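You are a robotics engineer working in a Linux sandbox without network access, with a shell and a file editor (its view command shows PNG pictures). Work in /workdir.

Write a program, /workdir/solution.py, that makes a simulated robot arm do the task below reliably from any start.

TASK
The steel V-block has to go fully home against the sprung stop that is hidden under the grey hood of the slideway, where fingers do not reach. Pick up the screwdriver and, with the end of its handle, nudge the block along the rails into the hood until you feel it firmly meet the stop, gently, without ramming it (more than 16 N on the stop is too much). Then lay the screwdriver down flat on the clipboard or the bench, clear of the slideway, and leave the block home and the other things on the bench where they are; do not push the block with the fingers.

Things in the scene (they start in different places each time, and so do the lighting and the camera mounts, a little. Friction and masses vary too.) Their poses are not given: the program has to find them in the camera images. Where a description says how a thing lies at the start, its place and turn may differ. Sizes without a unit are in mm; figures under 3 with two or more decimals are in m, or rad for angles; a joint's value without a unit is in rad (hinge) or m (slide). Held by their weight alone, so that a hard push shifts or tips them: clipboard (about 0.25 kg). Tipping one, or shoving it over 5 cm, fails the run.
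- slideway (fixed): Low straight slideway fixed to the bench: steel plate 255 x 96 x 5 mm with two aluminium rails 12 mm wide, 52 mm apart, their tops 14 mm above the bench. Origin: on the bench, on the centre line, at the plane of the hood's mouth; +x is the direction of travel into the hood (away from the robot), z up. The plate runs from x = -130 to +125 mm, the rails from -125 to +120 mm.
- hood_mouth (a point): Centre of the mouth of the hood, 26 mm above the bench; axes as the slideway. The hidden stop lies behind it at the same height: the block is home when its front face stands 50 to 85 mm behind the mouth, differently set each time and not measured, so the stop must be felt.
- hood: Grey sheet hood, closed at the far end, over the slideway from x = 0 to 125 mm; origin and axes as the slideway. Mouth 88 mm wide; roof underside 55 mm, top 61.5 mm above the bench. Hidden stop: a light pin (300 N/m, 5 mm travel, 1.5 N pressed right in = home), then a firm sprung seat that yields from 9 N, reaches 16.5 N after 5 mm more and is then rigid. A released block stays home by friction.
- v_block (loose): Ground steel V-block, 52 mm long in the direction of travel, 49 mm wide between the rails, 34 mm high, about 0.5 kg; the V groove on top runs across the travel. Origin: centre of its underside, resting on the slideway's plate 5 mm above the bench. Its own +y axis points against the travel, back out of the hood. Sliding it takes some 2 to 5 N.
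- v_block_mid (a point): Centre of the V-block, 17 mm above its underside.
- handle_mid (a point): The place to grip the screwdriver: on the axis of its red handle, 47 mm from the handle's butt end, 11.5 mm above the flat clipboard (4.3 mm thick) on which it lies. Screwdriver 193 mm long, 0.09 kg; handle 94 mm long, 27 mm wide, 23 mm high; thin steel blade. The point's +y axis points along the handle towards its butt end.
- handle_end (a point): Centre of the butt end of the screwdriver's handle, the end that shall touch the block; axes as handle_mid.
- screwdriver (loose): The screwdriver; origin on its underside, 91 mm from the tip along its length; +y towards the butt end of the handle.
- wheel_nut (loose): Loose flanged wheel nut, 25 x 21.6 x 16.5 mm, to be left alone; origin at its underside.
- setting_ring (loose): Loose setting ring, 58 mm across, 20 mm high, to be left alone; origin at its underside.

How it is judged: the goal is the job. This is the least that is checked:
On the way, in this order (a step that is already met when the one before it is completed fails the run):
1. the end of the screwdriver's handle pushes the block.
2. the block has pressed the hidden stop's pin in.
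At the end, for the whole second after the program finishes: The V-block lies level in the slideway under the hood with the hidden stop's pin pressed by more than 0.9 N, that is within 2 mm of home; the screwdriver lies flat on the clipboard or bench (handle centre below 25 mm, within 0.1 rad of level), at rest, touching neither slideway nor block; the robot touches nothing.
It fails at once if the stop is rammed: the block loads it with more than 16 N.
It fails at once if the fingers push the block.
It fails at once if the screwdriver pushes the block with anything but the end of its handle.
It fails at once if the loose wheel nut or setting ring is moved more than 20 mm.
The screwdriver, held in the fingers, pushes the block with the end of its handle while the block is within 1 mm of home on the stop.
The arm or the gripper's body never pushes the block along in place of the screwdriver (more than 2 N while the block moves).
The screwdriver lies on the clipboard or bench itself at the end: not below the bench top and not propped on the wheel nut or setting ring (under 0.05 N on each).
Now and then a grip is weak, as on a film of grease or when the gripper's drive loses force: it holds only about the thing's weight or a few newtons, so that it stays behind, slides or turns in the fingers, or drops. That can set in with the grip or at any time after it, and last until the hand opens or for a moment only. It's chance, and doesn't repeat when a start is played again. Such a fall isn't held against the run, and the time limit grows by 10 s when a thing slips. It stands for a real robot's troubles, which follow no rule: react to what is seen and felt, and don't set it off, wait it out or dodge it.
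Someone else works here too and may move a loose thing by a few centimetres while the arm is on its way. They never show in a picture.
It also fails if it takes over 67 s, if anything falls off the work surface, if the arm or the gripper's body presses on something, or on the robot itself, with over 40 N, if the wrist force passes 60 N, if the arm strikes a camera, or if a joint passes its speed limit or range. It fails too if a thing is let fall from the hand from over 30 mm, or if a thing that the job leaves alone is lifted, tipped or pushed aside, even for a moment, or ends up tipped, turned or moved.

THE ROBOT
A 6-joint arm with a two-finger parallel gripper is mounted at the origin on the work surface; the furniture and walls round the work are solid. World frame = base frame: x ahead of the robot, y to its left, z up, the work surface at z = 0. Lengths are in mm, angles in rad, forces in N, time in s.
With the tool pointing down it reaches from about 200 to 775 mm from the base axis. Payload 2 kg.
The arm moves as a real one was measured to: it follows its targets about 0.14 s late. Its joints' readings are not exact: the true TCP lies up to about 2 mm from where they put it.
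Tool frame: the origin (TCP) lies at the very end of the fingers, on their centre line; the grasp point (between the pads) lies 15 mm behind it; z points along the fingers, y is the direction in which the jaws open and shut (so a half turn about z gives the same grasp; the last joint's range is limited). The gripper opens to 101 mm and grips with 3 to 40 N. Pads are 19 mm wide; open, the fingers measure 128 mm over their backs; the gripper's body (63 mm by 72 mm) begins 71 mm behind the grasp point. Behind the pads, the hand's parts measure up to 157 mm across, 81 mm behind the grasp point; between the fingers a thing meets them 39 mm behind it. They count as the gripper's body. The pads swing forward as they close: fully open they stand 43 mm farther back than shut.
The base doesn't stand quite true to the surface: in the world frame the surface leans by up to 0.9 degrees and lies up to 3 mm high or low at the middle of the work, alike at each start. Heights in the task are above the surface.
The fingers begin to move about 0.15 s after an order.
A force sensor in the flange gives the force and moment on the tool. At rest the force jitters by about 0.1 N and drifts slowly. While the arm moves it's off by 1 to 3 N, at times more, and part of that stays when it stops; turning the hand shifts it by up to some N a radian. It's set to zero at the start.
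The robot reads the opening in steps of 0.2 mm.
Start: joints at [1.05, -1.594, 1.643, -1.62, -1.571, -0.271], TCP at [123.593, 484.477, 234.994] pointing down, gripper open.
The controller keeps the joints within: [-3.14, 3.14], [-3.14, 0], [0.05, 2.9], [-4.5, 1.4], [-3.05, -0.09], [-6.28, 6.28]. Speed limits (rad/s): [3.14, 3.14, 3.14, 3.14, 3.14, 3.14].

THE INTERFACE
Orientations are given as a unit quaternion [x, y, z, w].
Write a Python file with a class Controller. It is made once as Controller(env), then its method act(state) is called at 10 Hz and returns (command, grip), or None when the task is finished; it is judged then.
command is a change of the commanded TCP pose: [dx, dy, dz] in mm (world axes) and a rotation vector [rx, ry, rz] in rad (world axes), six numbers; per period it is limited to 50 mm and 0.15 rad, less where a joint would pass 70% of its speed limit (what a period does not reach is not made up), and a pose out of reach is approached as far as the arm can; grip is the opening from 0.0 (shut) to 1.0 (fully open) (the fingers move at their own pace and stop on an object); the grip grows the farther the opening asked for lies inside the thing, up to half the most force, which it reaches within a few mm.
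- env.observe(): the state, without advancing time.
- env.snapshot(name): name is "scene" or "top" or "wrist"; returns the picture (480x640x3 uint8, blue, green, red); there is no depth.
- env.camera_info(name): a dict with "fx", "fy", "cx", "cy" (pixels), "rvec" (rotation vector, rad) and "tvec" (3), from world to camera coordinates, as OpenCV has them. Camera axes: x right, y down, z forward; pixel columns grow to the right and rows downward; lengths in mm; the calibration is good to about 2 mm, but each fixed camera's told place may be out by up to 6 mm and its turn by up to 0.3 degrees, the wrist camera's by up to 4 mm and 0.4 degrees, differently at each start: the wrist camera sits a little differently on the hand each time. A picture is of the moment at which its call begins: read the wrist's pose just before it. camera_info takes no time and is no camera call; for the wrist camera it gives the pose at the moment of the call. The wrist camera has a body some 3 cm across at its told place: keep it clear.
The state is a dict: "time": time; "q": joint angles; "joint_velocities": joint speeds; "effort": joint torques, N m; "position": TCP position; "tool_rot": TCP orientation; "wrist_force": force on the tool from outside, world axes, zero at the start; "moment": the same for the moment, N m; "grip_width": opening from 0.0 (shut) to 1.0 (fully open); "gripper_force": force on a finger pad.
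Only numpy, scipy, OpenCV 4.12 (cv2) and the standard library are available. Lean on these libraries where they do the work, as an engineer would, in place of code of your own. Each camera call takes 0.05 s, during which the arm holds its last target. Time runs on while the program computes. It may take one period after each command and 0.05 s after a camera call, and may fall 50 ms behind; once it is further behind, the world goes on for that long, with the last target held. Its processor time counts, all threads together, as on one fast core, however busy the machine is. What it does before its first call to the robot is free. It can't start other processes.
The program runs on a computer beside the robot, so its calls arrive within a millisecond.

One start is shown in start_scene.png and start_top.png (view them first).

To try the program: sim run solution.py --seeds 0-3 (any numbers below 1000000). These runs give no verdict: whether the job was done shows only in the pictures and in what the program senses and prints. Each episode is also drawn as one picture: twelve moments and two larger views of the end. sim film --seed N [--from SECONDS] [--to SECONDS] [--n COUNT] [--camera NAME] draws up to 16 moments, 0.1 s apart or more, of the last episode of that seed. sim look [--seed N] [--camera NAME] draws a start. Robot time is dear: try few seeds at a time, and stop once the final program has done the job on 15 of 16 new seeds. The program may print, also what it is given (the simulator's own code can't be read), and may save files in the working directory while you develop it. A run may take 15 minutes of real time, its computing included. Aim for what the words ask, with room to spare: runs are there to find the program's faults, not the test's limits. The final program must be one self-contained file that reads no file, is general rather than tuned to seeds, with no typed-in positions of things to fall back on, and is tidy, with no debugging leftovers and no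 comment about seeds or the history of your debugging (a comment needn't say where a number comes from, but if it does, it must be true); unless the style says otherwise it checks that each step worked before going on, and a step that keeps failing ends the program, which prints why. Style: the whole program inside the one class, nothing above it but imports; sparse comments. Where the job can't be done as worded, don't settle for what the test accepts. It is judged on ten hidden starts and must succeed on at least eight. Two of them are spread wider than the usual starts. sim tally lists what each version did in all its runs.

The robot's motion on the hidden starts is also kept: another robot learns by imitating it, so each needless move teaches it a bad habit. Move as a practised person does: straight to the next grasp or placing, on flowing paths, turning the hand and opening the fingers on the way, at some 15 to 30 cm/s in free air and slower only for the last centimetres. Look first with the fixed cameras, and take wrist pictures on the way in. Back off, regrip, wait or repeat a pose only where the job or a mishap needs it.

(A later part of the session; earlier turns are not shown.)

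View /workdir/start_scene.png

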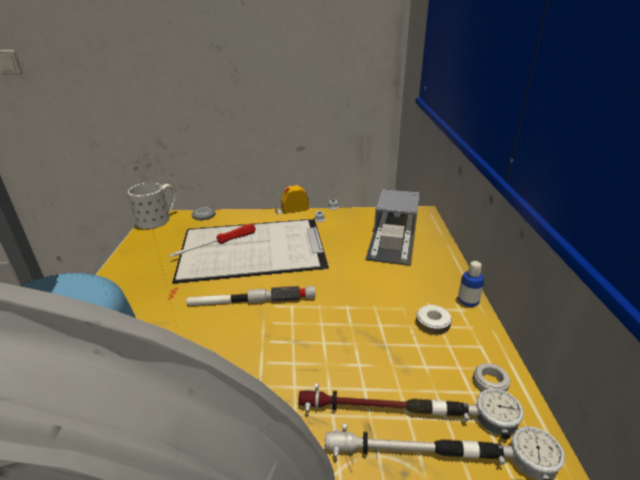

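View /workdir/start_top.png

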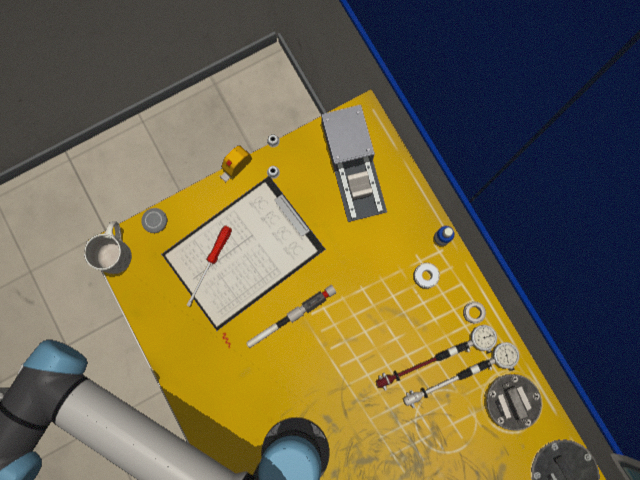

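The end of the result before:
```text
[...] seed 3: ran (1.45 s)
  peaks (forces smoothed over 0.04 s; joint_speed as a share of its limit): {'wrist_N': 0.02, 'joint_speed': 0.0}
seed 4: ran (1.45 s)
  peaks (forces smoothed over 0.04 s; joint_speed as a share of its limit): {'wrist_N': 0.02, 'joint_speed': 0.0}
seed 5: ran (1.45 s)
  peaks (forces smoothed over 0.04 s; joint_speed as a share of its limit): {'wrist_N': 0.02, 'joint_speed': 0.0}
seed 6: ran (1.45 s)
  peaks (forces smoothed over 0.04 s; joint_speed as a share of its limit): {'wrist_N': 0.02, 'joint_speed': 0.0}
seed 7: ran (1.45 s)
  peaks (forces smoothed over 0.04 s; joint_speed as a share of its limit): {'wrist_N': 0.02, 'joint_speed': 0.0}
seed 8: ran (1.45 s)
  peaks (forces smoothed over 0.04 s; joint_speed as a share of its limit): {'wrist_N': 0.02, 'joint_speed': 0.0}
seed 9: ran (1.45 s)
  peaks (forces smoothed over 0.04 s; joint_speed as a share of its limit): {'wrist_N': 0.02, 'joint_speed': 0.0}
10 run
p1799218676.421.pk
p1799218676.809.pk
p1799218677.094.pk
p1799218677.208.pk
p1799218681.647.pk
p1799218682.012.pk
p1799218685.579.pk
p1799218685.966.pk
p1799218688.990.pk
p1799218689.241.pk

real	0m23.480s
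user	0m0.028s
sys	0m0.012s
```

```bash
cd /workdir; cat > u.py <<'E'
import cv2,numpy as np,pickle,glob
from scipy.spatial.transform import Rotation as R
def pose(ci):
    Rm=R.from_rotvec(ci['rvec']).as_matrix(); return Rm,-Rm.T@ci['tvec']
def proj(ci,P):
    Rm,c=pose(ci); p=(np.asarray(P,float)-c)@Rm.T
    return np.stack([ci['fx']*p[...,0]/p[...,2]+ci['cx'],ci['fy']*p[...,1]/p[...,2]+ci['cy']],-1)
def ortho(ci,im,z,x0,x1,y0,y1,s=1):
    X,Y=np.meshgrid(np.arange(x0,x1,1/s),np.arange(y1,y0,-1/s))
    uv=proj(ci,np.stack([X,Y,X*0+z],-1)).astype(np.float32)
    return cv2.remap(im,uv[...,0],uv[...,1],cv2.INTER_CUBIC)
E
python3 -c "
from u import *
np.set_printoptions(precision=3,suppress=True)
D=[pickle.load(open(f,'rb')) for f in sorted(glob.glob('d/p*'))]
for d in D:
    T=R.from_quat(d['st']['tool_rot']).as_matrix()
    Rm,c=pose(d['wrist'][0])
    print(pose(d['top'][0])[1],pose(d['scene'][0])[1],T.T@(c-d['st']['position']),d['wrist'][0]['fx'],d['top'][0]['fx'])
print(T,T.T@Rm.T)
o=[ortho(*d['top'],10,200,800,-400,400) for d in D]
cv2.imwrite('m.png',np.vstack([np.hstack(o[:3]),np.hstack(o[3:6])]))
o=[cv2.resize(d['scene'][1][160:320,130:470],None,fx=2,fy=2,interpolation=cv2.INTER_CUBIC) for d in D]
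cv2.imwrite('m2.png',np.vstack([np.hstack(o[:3]),np.hstack(o[3:6]),np.hstack(o[6:9])]))
"
```

View /workdir/m.png

View /workdir/m2.png

```text
[ 272.917  -46.753 1514.111] [-157.06  -422.398  449.365] [  80.205  -18.769 -173.392] 351.0383562707347 657.9063792696212
[ 272.666  -57.389 1509.5  ] [-140.873 -404.046  452.159] [  80.195  -18.767 -173.38 ] 351.0383562707347 657.9063792696212
[ 274.329  -65.625 1533.179] [-152.096 -411.177  462.328] [  80.201  -18.756 -173.375] 351.0383562707347 657.9063792696212
[ 259.109  -65.261 1538.357] [-161.674 -422.801  457.98 ] [  80.204  -18.756 -173.383] 351.0383562707347 657.9063792696212
[ 274.836  -59.141 1506.063] [-145.54  -400.506  473.886] [  80.199  -18.764 -173.39 ] 351.0383562707347 657.9063792696212
[ 249.433  -59.319 1536.223] [-150.149 -394.755  450.924] [  80.206  -18.756 -173.363] 351.0383562707347 657.9063792696212
[ 257.218  -78.051 1536.849] [-139.183 -394.831  474.942] [  80.203  -18.775 -173.369] 351.0383562707347 657.9063792696212
[ 273.967  -48.425 1506.321] [-171.008 -415.694  446.482] [  80.191  -18.772 -173.375] 351.0383562707347 657.9063792696212
[ 247.018  -64.075 1533.425] [-160.518 -390.231  450.346] [  80.212  -18.752 -173.383] 351.0383562707347 657.9063792696212
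[ 248.257  -52.768 1528.164] [-171.812 -403.181  469.84 ] [  80.201  -18.767 -173.357] 351.0383562707347 657.9063792696212
[[ 0.247  0.969  0.   ]
 [ 0.969 -0.247  0.   ]
 [ 0.    -0.    -1.   ]] [[-0.    -0.934 -0.358]
 [ 1.    -0.001  0.001]
 [-0.002 -0.358  0.934]]
```

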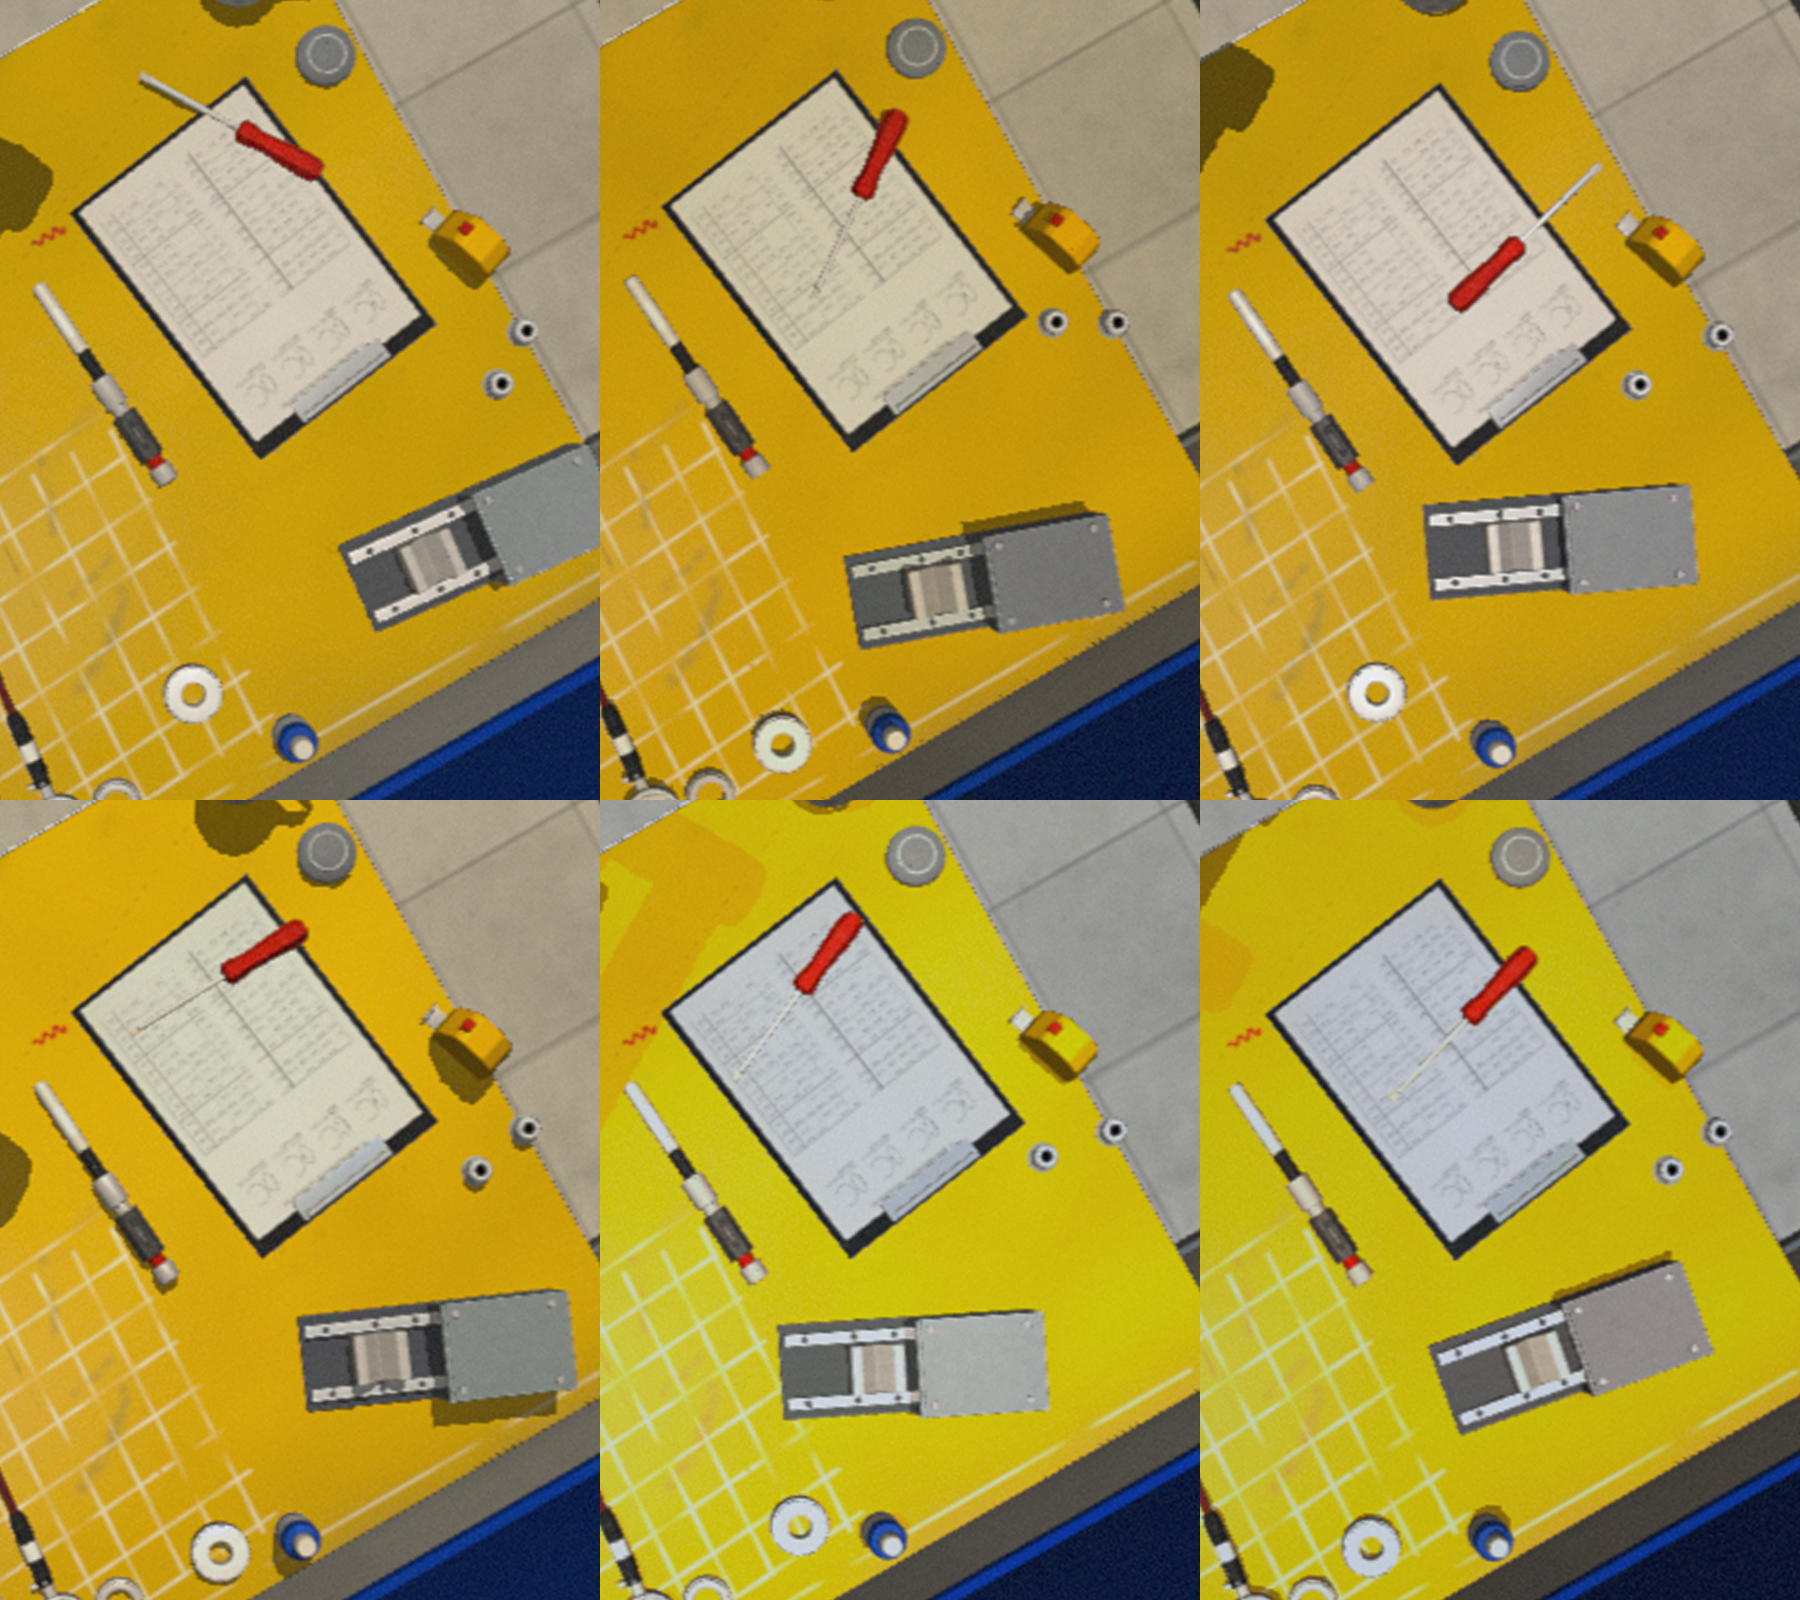

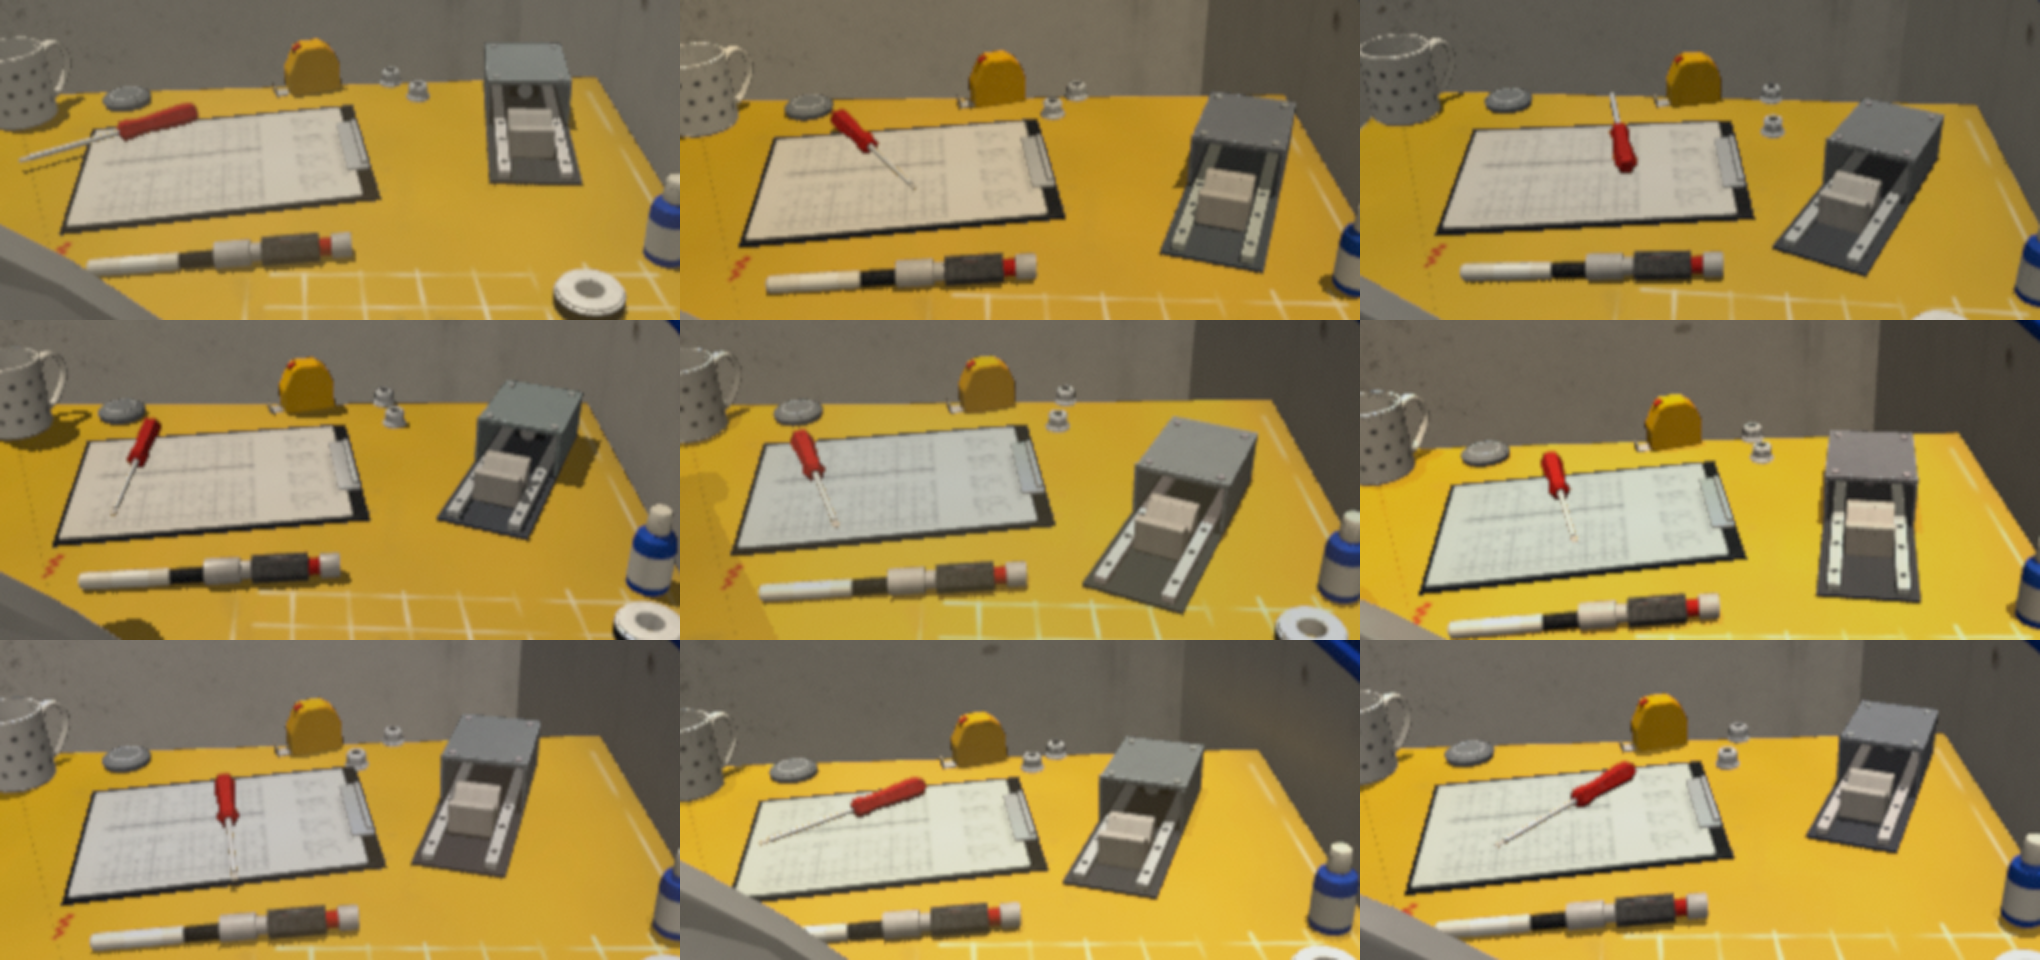

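```bash
cd /workdir; cat > probe2.py <<'E'
import numpy as np, pickle, os, time, cv2
from scipy.spatial.transform import Rotation as R
class Controller:
    def __init__(s, env):
        s.env=env; s.g=s.run(); s.grip=1.; s.log=[]; s.pics=[]
    def act(s, st):
        s.st=st; s.log.append((st,getattr(s,'p',None)))
        c=next(s.g,None)
        if c is None:
            pickle.dump((s.log,s.pics),open(f'd/q{time.time():.3f}.pk','wb')); return None
        return c,s.grip
    def snap(s,tag,n='wrist'):
        st=s.env.observe(); ci=s.env.camera_info(n); im=s.env.snapshot(n); s.pics.append((tag,n,st,ci,im)); return ci,im
    def go(s,p,yaw,v=200,settle=3):
        p=np.array(p,float); Rg=R.from_euler('z',yaw)*R.from_euler('x',np.pi)
        d=p-s.p; r=(Rg*s.R.inv()).as_rotvec()
        n=int(max(np.linalg.norm(d)/v*15,np.linalg.norm(r)*13,3))
        u=np.linspace(0,1,n+1); u=np.diff(u*u*(3-2*u))
        for k in u:
            s.p=s.p+d*k; yield np.r_[d*k,r*k]
        s.R=Rg
        for _ in range(settle): yield np.zeros(6)
    def touch(s,x,y,yaw):
        yield from s.go([x,y,s.p[2]],yaw,settle=0)
        yield from s.go([x,y,13],yaw)
        f0=s.st['wrist_force'][2]
        while s.st['wrist_force'][2]-f0<5 and s.p[2]>-10:
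            s.p=s.p+[0,0,-.6]; yield np.array([0,0,-.6,0,0,0])
        print('touch',s.st['position'].round(2),s.p.round(2),round(s.st['wrist_force'][2]-f0,1),round(s.log[-2][0]['wrist_force'][2]-f0,1))
        yield from s.go([x,y,70],yaw,settle=0)
    def run(s):
        s.p=s.st['position'].copy(); s.R=R.from_quat(s.st['tool_rot'])
        s.snap('start'); ci,im=s.snap('top','top')
        h=cv2.cvtColor(im,cv2.COLOR_BGR2HSV); m=(((h[...,0]<8)|(h[...,0]>170))&(h[...,1]>130)&(h[...,2]>60)).astype('u1'); m[300:]=0
        n,l,stt,c=cv2.connectedComponentsWithStats(m); k=1+np.argmax(stt[1:,4]); v,u=np.nonzero(l==k)
        Rm=R.from_rotvec(ci['rvec']).as_matrix(); C=-Rm.T@ci['tvec']
        d=np.c_[(u-ci['cx'])/ci['fx'],(v-ci['cy'])/ci['fy'],u*0+1]@Rm; P=(C+d*((16-C[2])/d[:,2:]))[:,:2]
        c=P.mean(0); a=np.linalg.svd(P-c,full_matrices=False)[2][0]
        if a[0]<0:a=-a
        yaw=np.arctan2(a[1],a[0]); print(c,yaw)
        g=c-a*12
        yield from s.go([*g,120],yaw); s.snap('a120')
        s.grip=.55
        yield from s.go([*g,50],yaw,settle=6); s.snap('a50')
        yield from s.go([*g,70],yaw)
        for w in (.4,.27,.15,0):
            s.grip=w
            for _ in range(6): yield np.zeros(6)
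            s.snap('w%.2f'%w)
        yield from s.touch(420,130,.3)
        yield from s.touch(560,-10,.3)
        s.grip=.25
        yield from s.go([480,-190,110],.2); s.snap('s110')
        yield from s.go([500,-185,70],.2); s.snap('s70'); s.snap('sc','scene')
        s.grip=0
        yield from s.touch(330,-170,.3)
        yield from s.touch(270,230,.3)
        yield from s.touch(470,-50,.3)
E
time sim run probe2.py --seeds 0-1; ls d pics
```

```text
seed 0: ran (37.35 s)
  peaks (forces smoothed over 0.04 s; joint_speed as a share of its limit): {'wrist_N': 28.37, 'joint_speed': 0.49}
  printed:
    [478.60064996 247.96662893] -0.5085649256375
    touch [420.08 130.01   5.77] [420.  130.    4.6] 21.5 -0.2
    touch [ 5.6005e+02 -1.0040e+01 -3.5000e-01] [560.  -10.   -1.4] 10.8 -0.2
    touch [ 330.11 -170.22   -1.43] [ 330.  -170.    -2.6] 25.0 0.4
    touch [270.05 230.08   3.75] [270.  230.    2.8] 16.7 0.8
    touch [470.03 -50.03  -0.52] [470.  -50.   -1.4] 9.2 -0.2
seed 1: ran (36.35 s)
  peaks (forces smoothed over 0.04 s; joint_speed as a share of its limit): {'wrist_N': 28.63, 'joint_speed': 0.27}
  printed:
    [478.55523834 245.70347623] 1.1499411863597062
    touch [420.14 129.89  12.75] [420.  130.   11.8] 5.2 1.5
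    touch [ 5.6005e+02 -1.0050e+01 -3.7000e-01] [560.  -10.   -1.4] 10.3 -0.8
    touch [ 330.11 -170.24   -1.43] [ 330.  -170.    -2.6] 24.9 0.1
    touch [270.04 230.05   3.73] [270.  230.    2.8] 17.1 0.0
    touch [470.05 -50.05  -0.5 ] [470.  -50.   -1.4] 9.9 0.6
seed 0 drawn, picture: /workdir/pics/film_12_0.png
seed 1 drawn, picture: /workdir/pics/film_12_1.png
2 run
d:
p1799218676.421.pk
p1799218676.809.pk
p1799218677.094.pk
p1799218677.208.pk
p1799218681.647.pk
p1799218682.012.pk
p1799218685.579.pk
p1799218685.966.pk
p1799218688.990.pk
p1799218689.241.pk
q1799218843.130.pk
q1799218843.465.pk

pics:
film_12_0.png
film_12_1.png
look_1.png
look_2.png
look_3.png
look_4.png
look_5.png
look_6.png
look_7.png
look_8.png

real	0m57.784s
user	0m0.021s
sys	0m0.038s
```

```bash
cd /workdir; python3 -c "
from u import *
np.set_printoptions(precision=4,suppress=True)
P=np.array([[420,130,6.3-4.3],[560,-10,-.1],[330,-170,-.85],[470,-50,-.3],[270,230,4.15]])
A=np.c_[np.ones(5),P[:,0]-450,P[:,1]]; c=np.linalg.lstsq(A,P[:,2],rcond=None)[0]; print(c,A@c-P[:,2])
for i,f in enumerate(sorted(glob.glob('d/q*'))):
    log,pics=pickle.load(open(f,'rb'))
    ims=[p[4] for p in pics if p[0] not in('top','start','w0.15')]
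    print([(p[0],round(p[2]['grip_width']*101,1)) for p in pics])
    cv2.imwrite(f'm{i}.png',np.vstack([np.hstack(ims[0:3]),np.hstack(ims[3:6]),np.hstack([ims[5],ims[6],ims[7]])]))
for st,p in log[1:75]: print(round(st['time'],2),p.round(1),st['position'].round(1),st['wrist_force'].round(1),round(st['grip_width']*101,1))
"
```

View /workdir/m0.png

View /workdir/pics/film_12_0.png

```text
[ 0.4694 -0.0052  0.0116] [ 0.1312 -0.1231 -0.019   0.0858 -0.0749]
[('start', 100.9), ('top', 100.9), ('a120', 100.9), ('a50', 55.6), ('w0.40', 40.4), ('w0.27', 27.2), ('w0.15', 15.2), ('w0.00', -0.0), ('s110', 25.3), ('s70', 25.3), ('sc', 25.3)]
[('start', 100.9), ('top', 100.9), ('a120', 100.9), ('a50', 55.6), ('w0.40', 40.4), ('w0.27', 27.2), ('w0.15', 15.2), ('w0.00', -0.0), ('s110', 25.3), ('s70', 25.3), ('sc', 25.3)]
0.2 [124.6 483.8 234.7] [123.7 484.4 235. ] [-0.7  0.2 -0.3] 100.9
0.3 [127.5 481.9 233.7] [124.6 483.8 234.7] [-1.  -0.4  0.2] 100.9
0.4 [132.1 478.8 232.1] [127.  482.2 233.9] [-0.8  0.3  0.6] 100.9
0.5 [138.4 474.6 230. ] [131.  479.5 232.5] [-0.4  0.3  0.1] 100.9
0.6 [146.2 469.3 227.4] [136.7 475.8 230.6] [-0.8 -0.  -0. ] 100.9
0.7 [155.4 463.2 224.4] [144.  470.9 228.2] [-1.   0.3 -0.1] 100.9
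0.8 [165.8 456.2 220.9] [152.7 465.1 225.3] [-0.4  0.6 -0.4] 100.9
0.9 [177.4 448.4 217. ] [162.7 458.5 222. ] [ 0.1 -0.1 -0.3] 100.9
1.0 [190.  440.  212.8] [173.9 451.  218.3] [ 0.6  0.2 -0.8] 100.9
1.1 [203.5 431.  208.3] [186.1 442.9 214.2] [ 1.1 -0.  -0.5] 100.9
1.2 [217.7 421.4 203.6] [199.3 434.1 209.8] [ 2.3  0.6 -0.6] 100.9
1.3 [232.6 411.5 198.6] [213.2 424.8 205.2] [ 0.4 -0.6 -0.2] 100.9
1.4 [248.  401.2 193.5] [227.9 415.  200.3] [ 2.   0.8 -0.5] 100.9
1.5 [263.7 390.7 188.2] [243.  404.9 195.2] [ 2.5  0.2 -0.1] 100.9
1.6 [279.7 379.9 182.9] [258.6 394.5 190. ] [ 2.7 -0.2 -0.2] 100.9
1.7 [295.9 369.1 177.5] [274.5 383.9 184.7] [ 2.7 -2.  -0.2] 100.9
1.8 [312.  358.3 172.1] [290.6 373.1 179.4] [ 2.6 -2.1 -0.4] 100.9
1.9 [328.  347.6 166.8] [306.6 362.4 174. ] [ 3.9 -3.2 -0. ] 100.9
2.0 [343.7 337.1 161.5] [322.6 351.7 168.6] [ 3.2 -3.2 -0.2] 100.9
2.1 [359.1 326.8 156.4] [338.4 341.1 163.4] [ 3.2 -3.6  0.5] 100.9
2.2 [374.  316.8 151.4] [353.9 330.7 158.2] [ 2.2 -3.8 -0.1] 100.9
2.3 [388.2 307.3 146.7] [368.9 320.6 153.2] [ 3.6 -3.2  0.4] 100.9
2.4 [401.7 298.3 142.2] [383.3 310.9 148.4] [ 3.9 -4.7 -1. ] 100.9
2.5 [414.3 289.9 138. ] [397.  301.8 143.8] [ 3.5 -5.2 -0.5] 100.9
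2.6 [425.9 282.1 134.1] [409.8 293.1 139.5] [ 3.4 -6.4 -0.5] 100.9
2.7 [436.3 275.1 130.6] [421.7 285.1 135.5] [ 3.7 -5.2 -1.2] 100.9
2.8 [445.5 268.9 127.5] [432.5 277.8 131.9] [ 4.5 -6.6 -1.2] 100.9
2.9 [453.3 263.7 124.9] [442.  271.4 128.7] [ 4.3 -7.1  0.1] 100.9
3.0 [459.6 259.5 122.8] [450.3 265.8 126. ] [ 3.3 -8.  -0.1] 100.9
3.1 [464.3 256.4 121.3] [457.  261.3 123.7] [ 4.  -6.2  0.1] 100.9
3.2 [467.1 254.5 120.3] [462.2 257.8 122. ] [ 3.  -7.4 -0.2] 100.9
3.3 [468.1 253.8 120. ] [465.6 255.5 120.8] [ 3.3 -7.2 -0.7] 100.9
3.4 [468.1 253.8 120. ] [467.4 254.3 120.2] [ 2.9 -7.3  0.1] 100.9
3.5 [468.1 253.8 120. ] [467.9 253.9 120. ] [ 2.8 -6.6 -0. ] 100.9
3.6 [468.1 253.8 120. ] [468.1 253.8 120. ] [ 2.5 -6.7 -0.2] 100.9
3.75 [468.1 253.8 112.7] [468.3 253.9 119.2] [ 3.  -6.8 -0.2] 100.9
3.85 [468.1 253.8  95.4] [468.5 253.9 113.3] [ 3.7 -7.7  1.7] 98.3
3.95 [468.1 253.8  74.6] [468.6 253.9  99.6] [ 3.5 -7.1  0.5] 90.3
4.05 [468.1 253.8  57.3] [468.5 253.9  81.4] [ 3.7 -7.2  0. ] 78.8
4.15 [468.1 253.8  50. ] [468.2 253.8  64.5] [ 3.6 -7.3 -0.9] 64.3
4.25 [468.1 253.8  50. ] [467.9 253.8  54.4] [ 4.1 -7.9 -0.1] 55.6
4.35 [468.1 253.8  50. ] [468.  253.8  51.1] [ 3.2 -7.8 -0.9] 55.6
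4.45 [468.1 253.8  50. ] [468.1 253.8  50.3] [ 3.4 -7.3 -0.5] 55.6
4.55 [468.1 253.8  50. ] [468.1 253.8  50.1] [ 3.5 -7.3  0.2] 55.6
4.65 [468.1 253.8  50. ] [468.1 253.8  50. ] [ 3.5 -7.3  0. ] 55.6
4.75 [468.1 253.8  50. ] [468.1 253.8  50. ] [ 3.4 -7.7  0.3] 55.6
4.9 [468.1 253.8  55.2] [468.  253.8  50.6] [ 3.6 -7.4 -0.6] 55.6
5.0 [468.1 253.8  64.8] [468.  253.8  54.4] [ 3.6 -7.6 -1.2] 55.6
5.1 [468.1 253.8  70. ] [468.1 253.8  61.6] [ 2.7 -7.2 -1. ] 55.6
5.2 [468.1 253.8  70. ] [468.3 253.9  67.3] [ 3.3 -7.9 -0.5] 55.6
5.3 [468.1 253.8  70. ] [468.2 253.9  69.4] [ 4.  -7.2 -1. ] 55.6
5.4 [468.1 253.8  70. ] [468.2 253.8  69.9] [ 3.5 -6.9 -1.1] 55.6
5.5 [468.1 253.8  70. ] [468.1 253.8  70. ] [ 3.5 -7.4 -1.1] 55.6
5.6 [468.1 253.8  70. ] [468.1 253.8  70. ] [ 3.6 -7.6 -1.2] 50.6
5.7 [468.1 253.8  70. ] [468.1 253.8  70. ] [ 3.4 -7.2 -1. ] 40.6
5.8 [468.1 253.8  70. ] [468.1 253.8  70. ] [ 3.6 -7.3 -1.1] 40.4
5.9 [468.1 253.8  70. ] [468.1 253.8  70. ] [ 3.7 -7.3 -0.8] 40.4
6.0 [468.1 253.8  70. ] [468.1 253.8  70. ] [ 4.  -7.4 -0.7] 40.4
6.15 [468.1 253.8  70. ] [468.1 253.8  70. ] [ 3.9 -7.5 -1. ] 40.4
6.25 [468.1 253.8  70. ] [468.1 253.8  70. ] [ 3.7 -7.3 -1. ] 35.4
6.35 [468.1 253.8  70. ] [468.1 253.8  70. ] [ 3.7 -7.2 -0.7] 27.4
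6.45 [468.1 253.8  70. ] [468.1 253.8  70. ] [ 3.6 -7.3 -0.9] 27.2
6.55 [468.1 253.8  70. ] [468.1 253.8  70. ] [ 3.8 -7.4 -0.9] 27.2
6.65 [468.1 253.8  70. ] [468.1 253.8  70. ] [ 3.6 -7.4 -1.1] 27.2
6.8 [468.1 253.8  70. ] [468.1 253.8  70. ] [ 3.7 -7.3 -0.6] 27.2
6.9 [468.1 253.8  70. ] [468.1 253.8  70. ] [ 3.5 -7.6 -0.7] 22.1
7.0 [468.1 253.8  70. ] [468.1 253.8  70. ] [ 3.6 -7.  -0.8] 15.2
7.1 [468.1 253.8  70. ] [468.1 253.8  70. ] [ 3.6 -7.1 -0.9] 15.2
7.2 [468.1 253.8  70. ] [468.1 253.8  70. ] [ 3.7 -7.1 -1. ] 15.2
7.3 [468.1 253.8  70. ] [468.1 253.8  70. ] [ 3.7 -7.2 -0.9] 15.2
7.45 [468.1 253.8  70. ] [468.1 253.8  70. ] [ 3.8 -7.4 -0.7] 15.2
7.55 [468.1 253.8  70. ] [468.1 253.8  70. ] [ 3.6 -7.3 -0.7] 10.1
7.65 [468.1 253.8  70. ] [468.1 253.8  70. ] [ 3.7 -7.4 -0.8] 0.2
7.75 [468.1 253.8  70. ] [468.1 253.8  70. ] [ 3.6 -7.2 -1.1] -0.0
```

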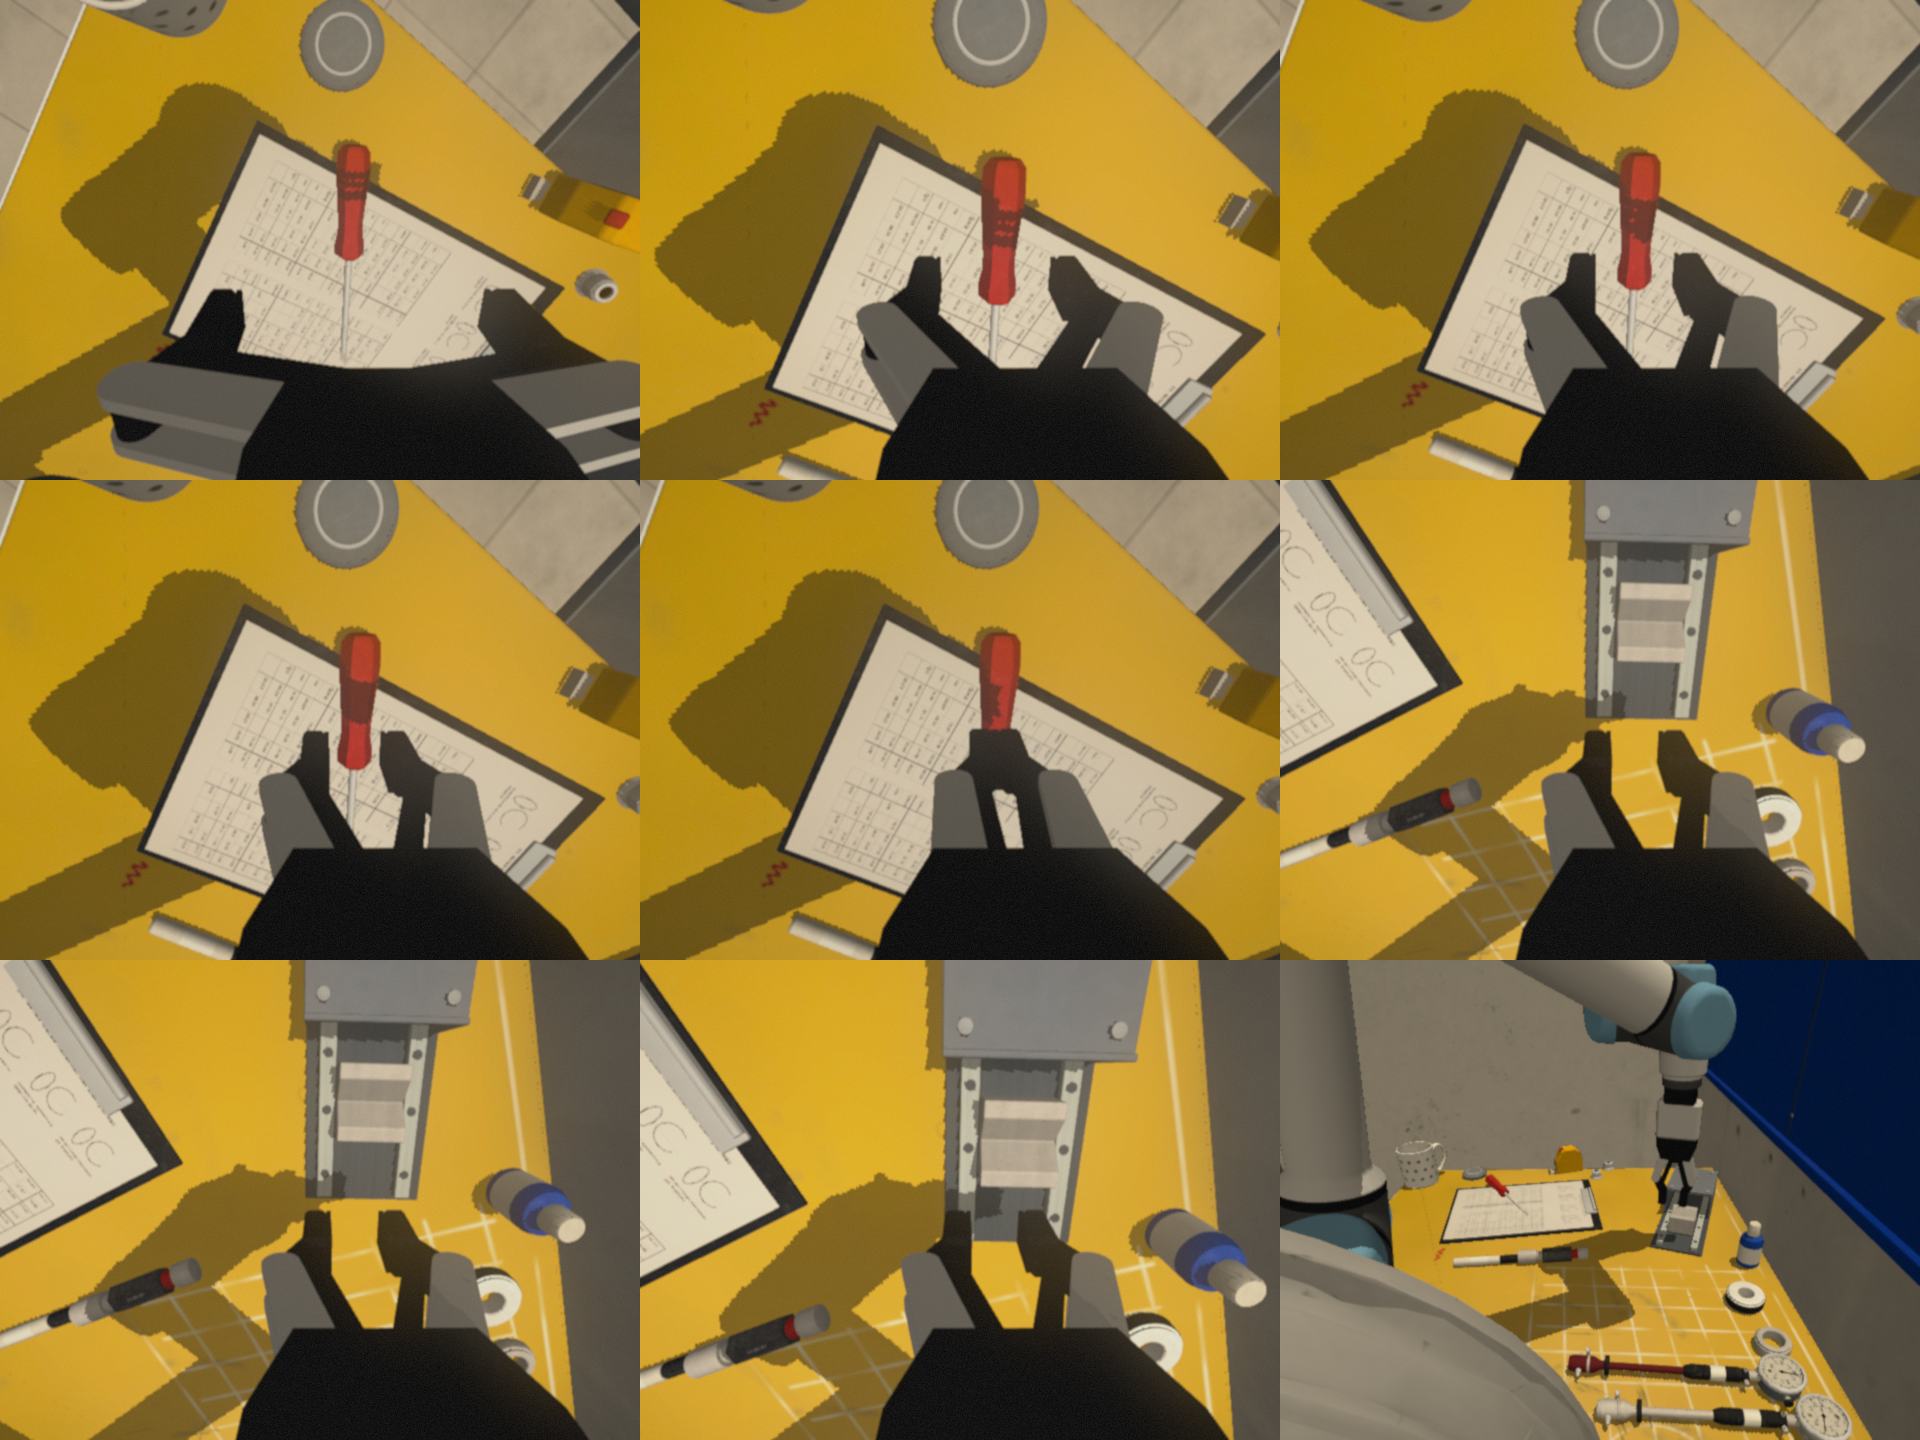

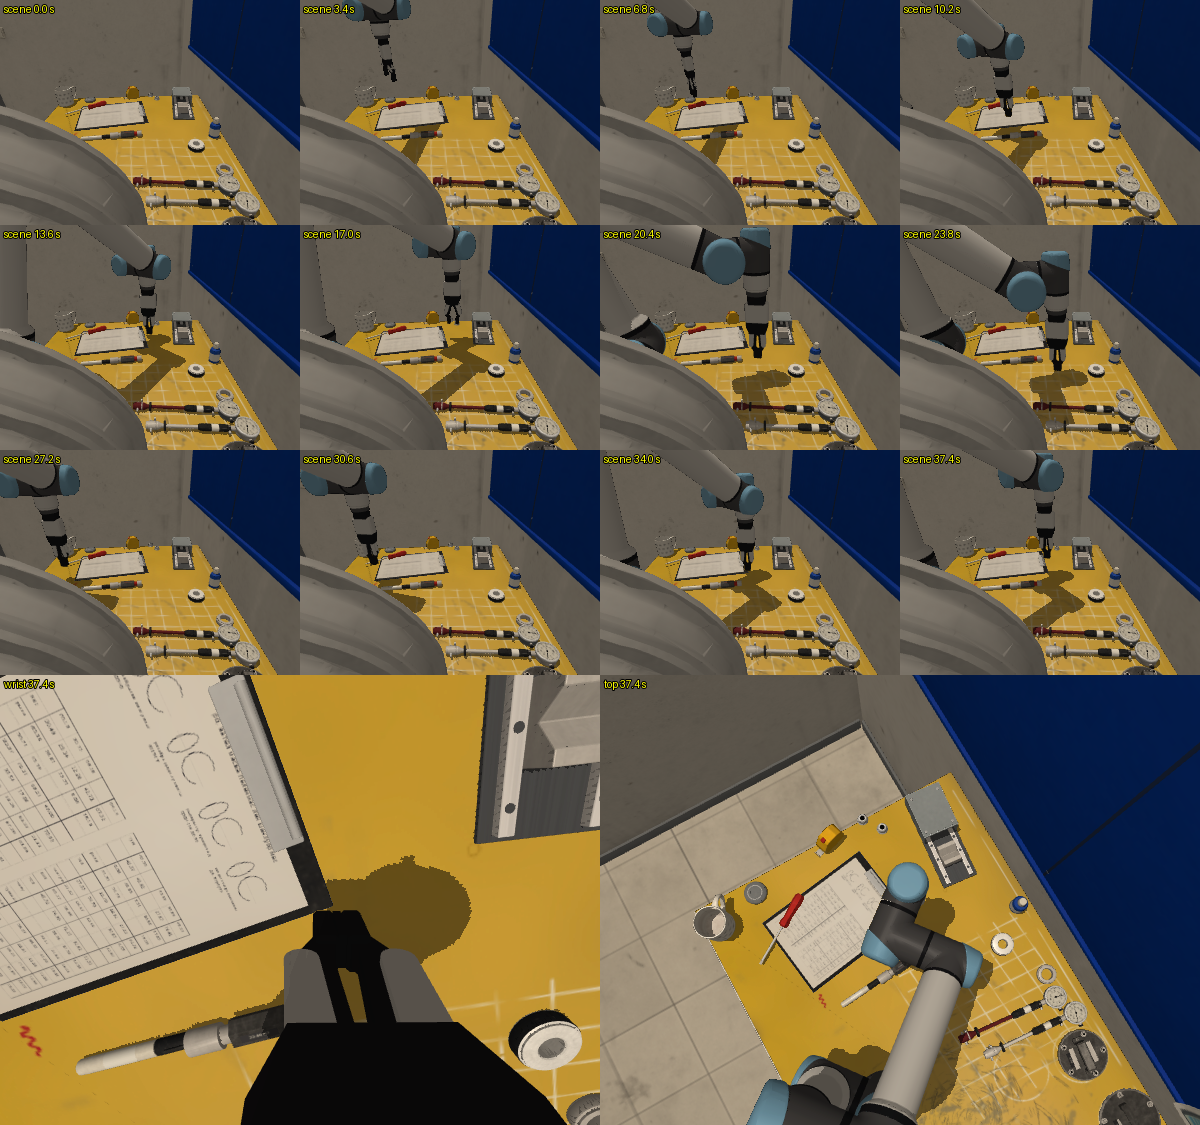

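```bash
cd /workdir; python3 -c "
from u import *
D=[pickle.load(open(f,'rb')) for f in sorted(glob.glob('d/p*'))]
o=[cv2.resize(np.hstack([d['wrist'][1][270:370,180:280],d['wrist'][1][270:370,460:560]]),None,fx=3,fy=3,interpolation=cv2.INTER_NEAREST) for d in D]
cv2.imwrite('m.png',np.vstack([np.hstack(o[:3]),np.hstack(o[3:6]),np.hstack(o[6:9])]))
o=[]
for f in sorted(glob.glob('d/q*')):
    log,pics=pickle.load(open(f,'rb'))
    p=[p for p in pics if p[0]=='a50'][0]
    o.append(cv2.resize(p[4][130:340,260:460],None,fx=4,fy=4,interpolation=cv2.INTER_CUBIC))
cv2.imwrite('m2.png',np.hstack(o))
"
```

View /workdir/m.png

View /workdir/m2.png

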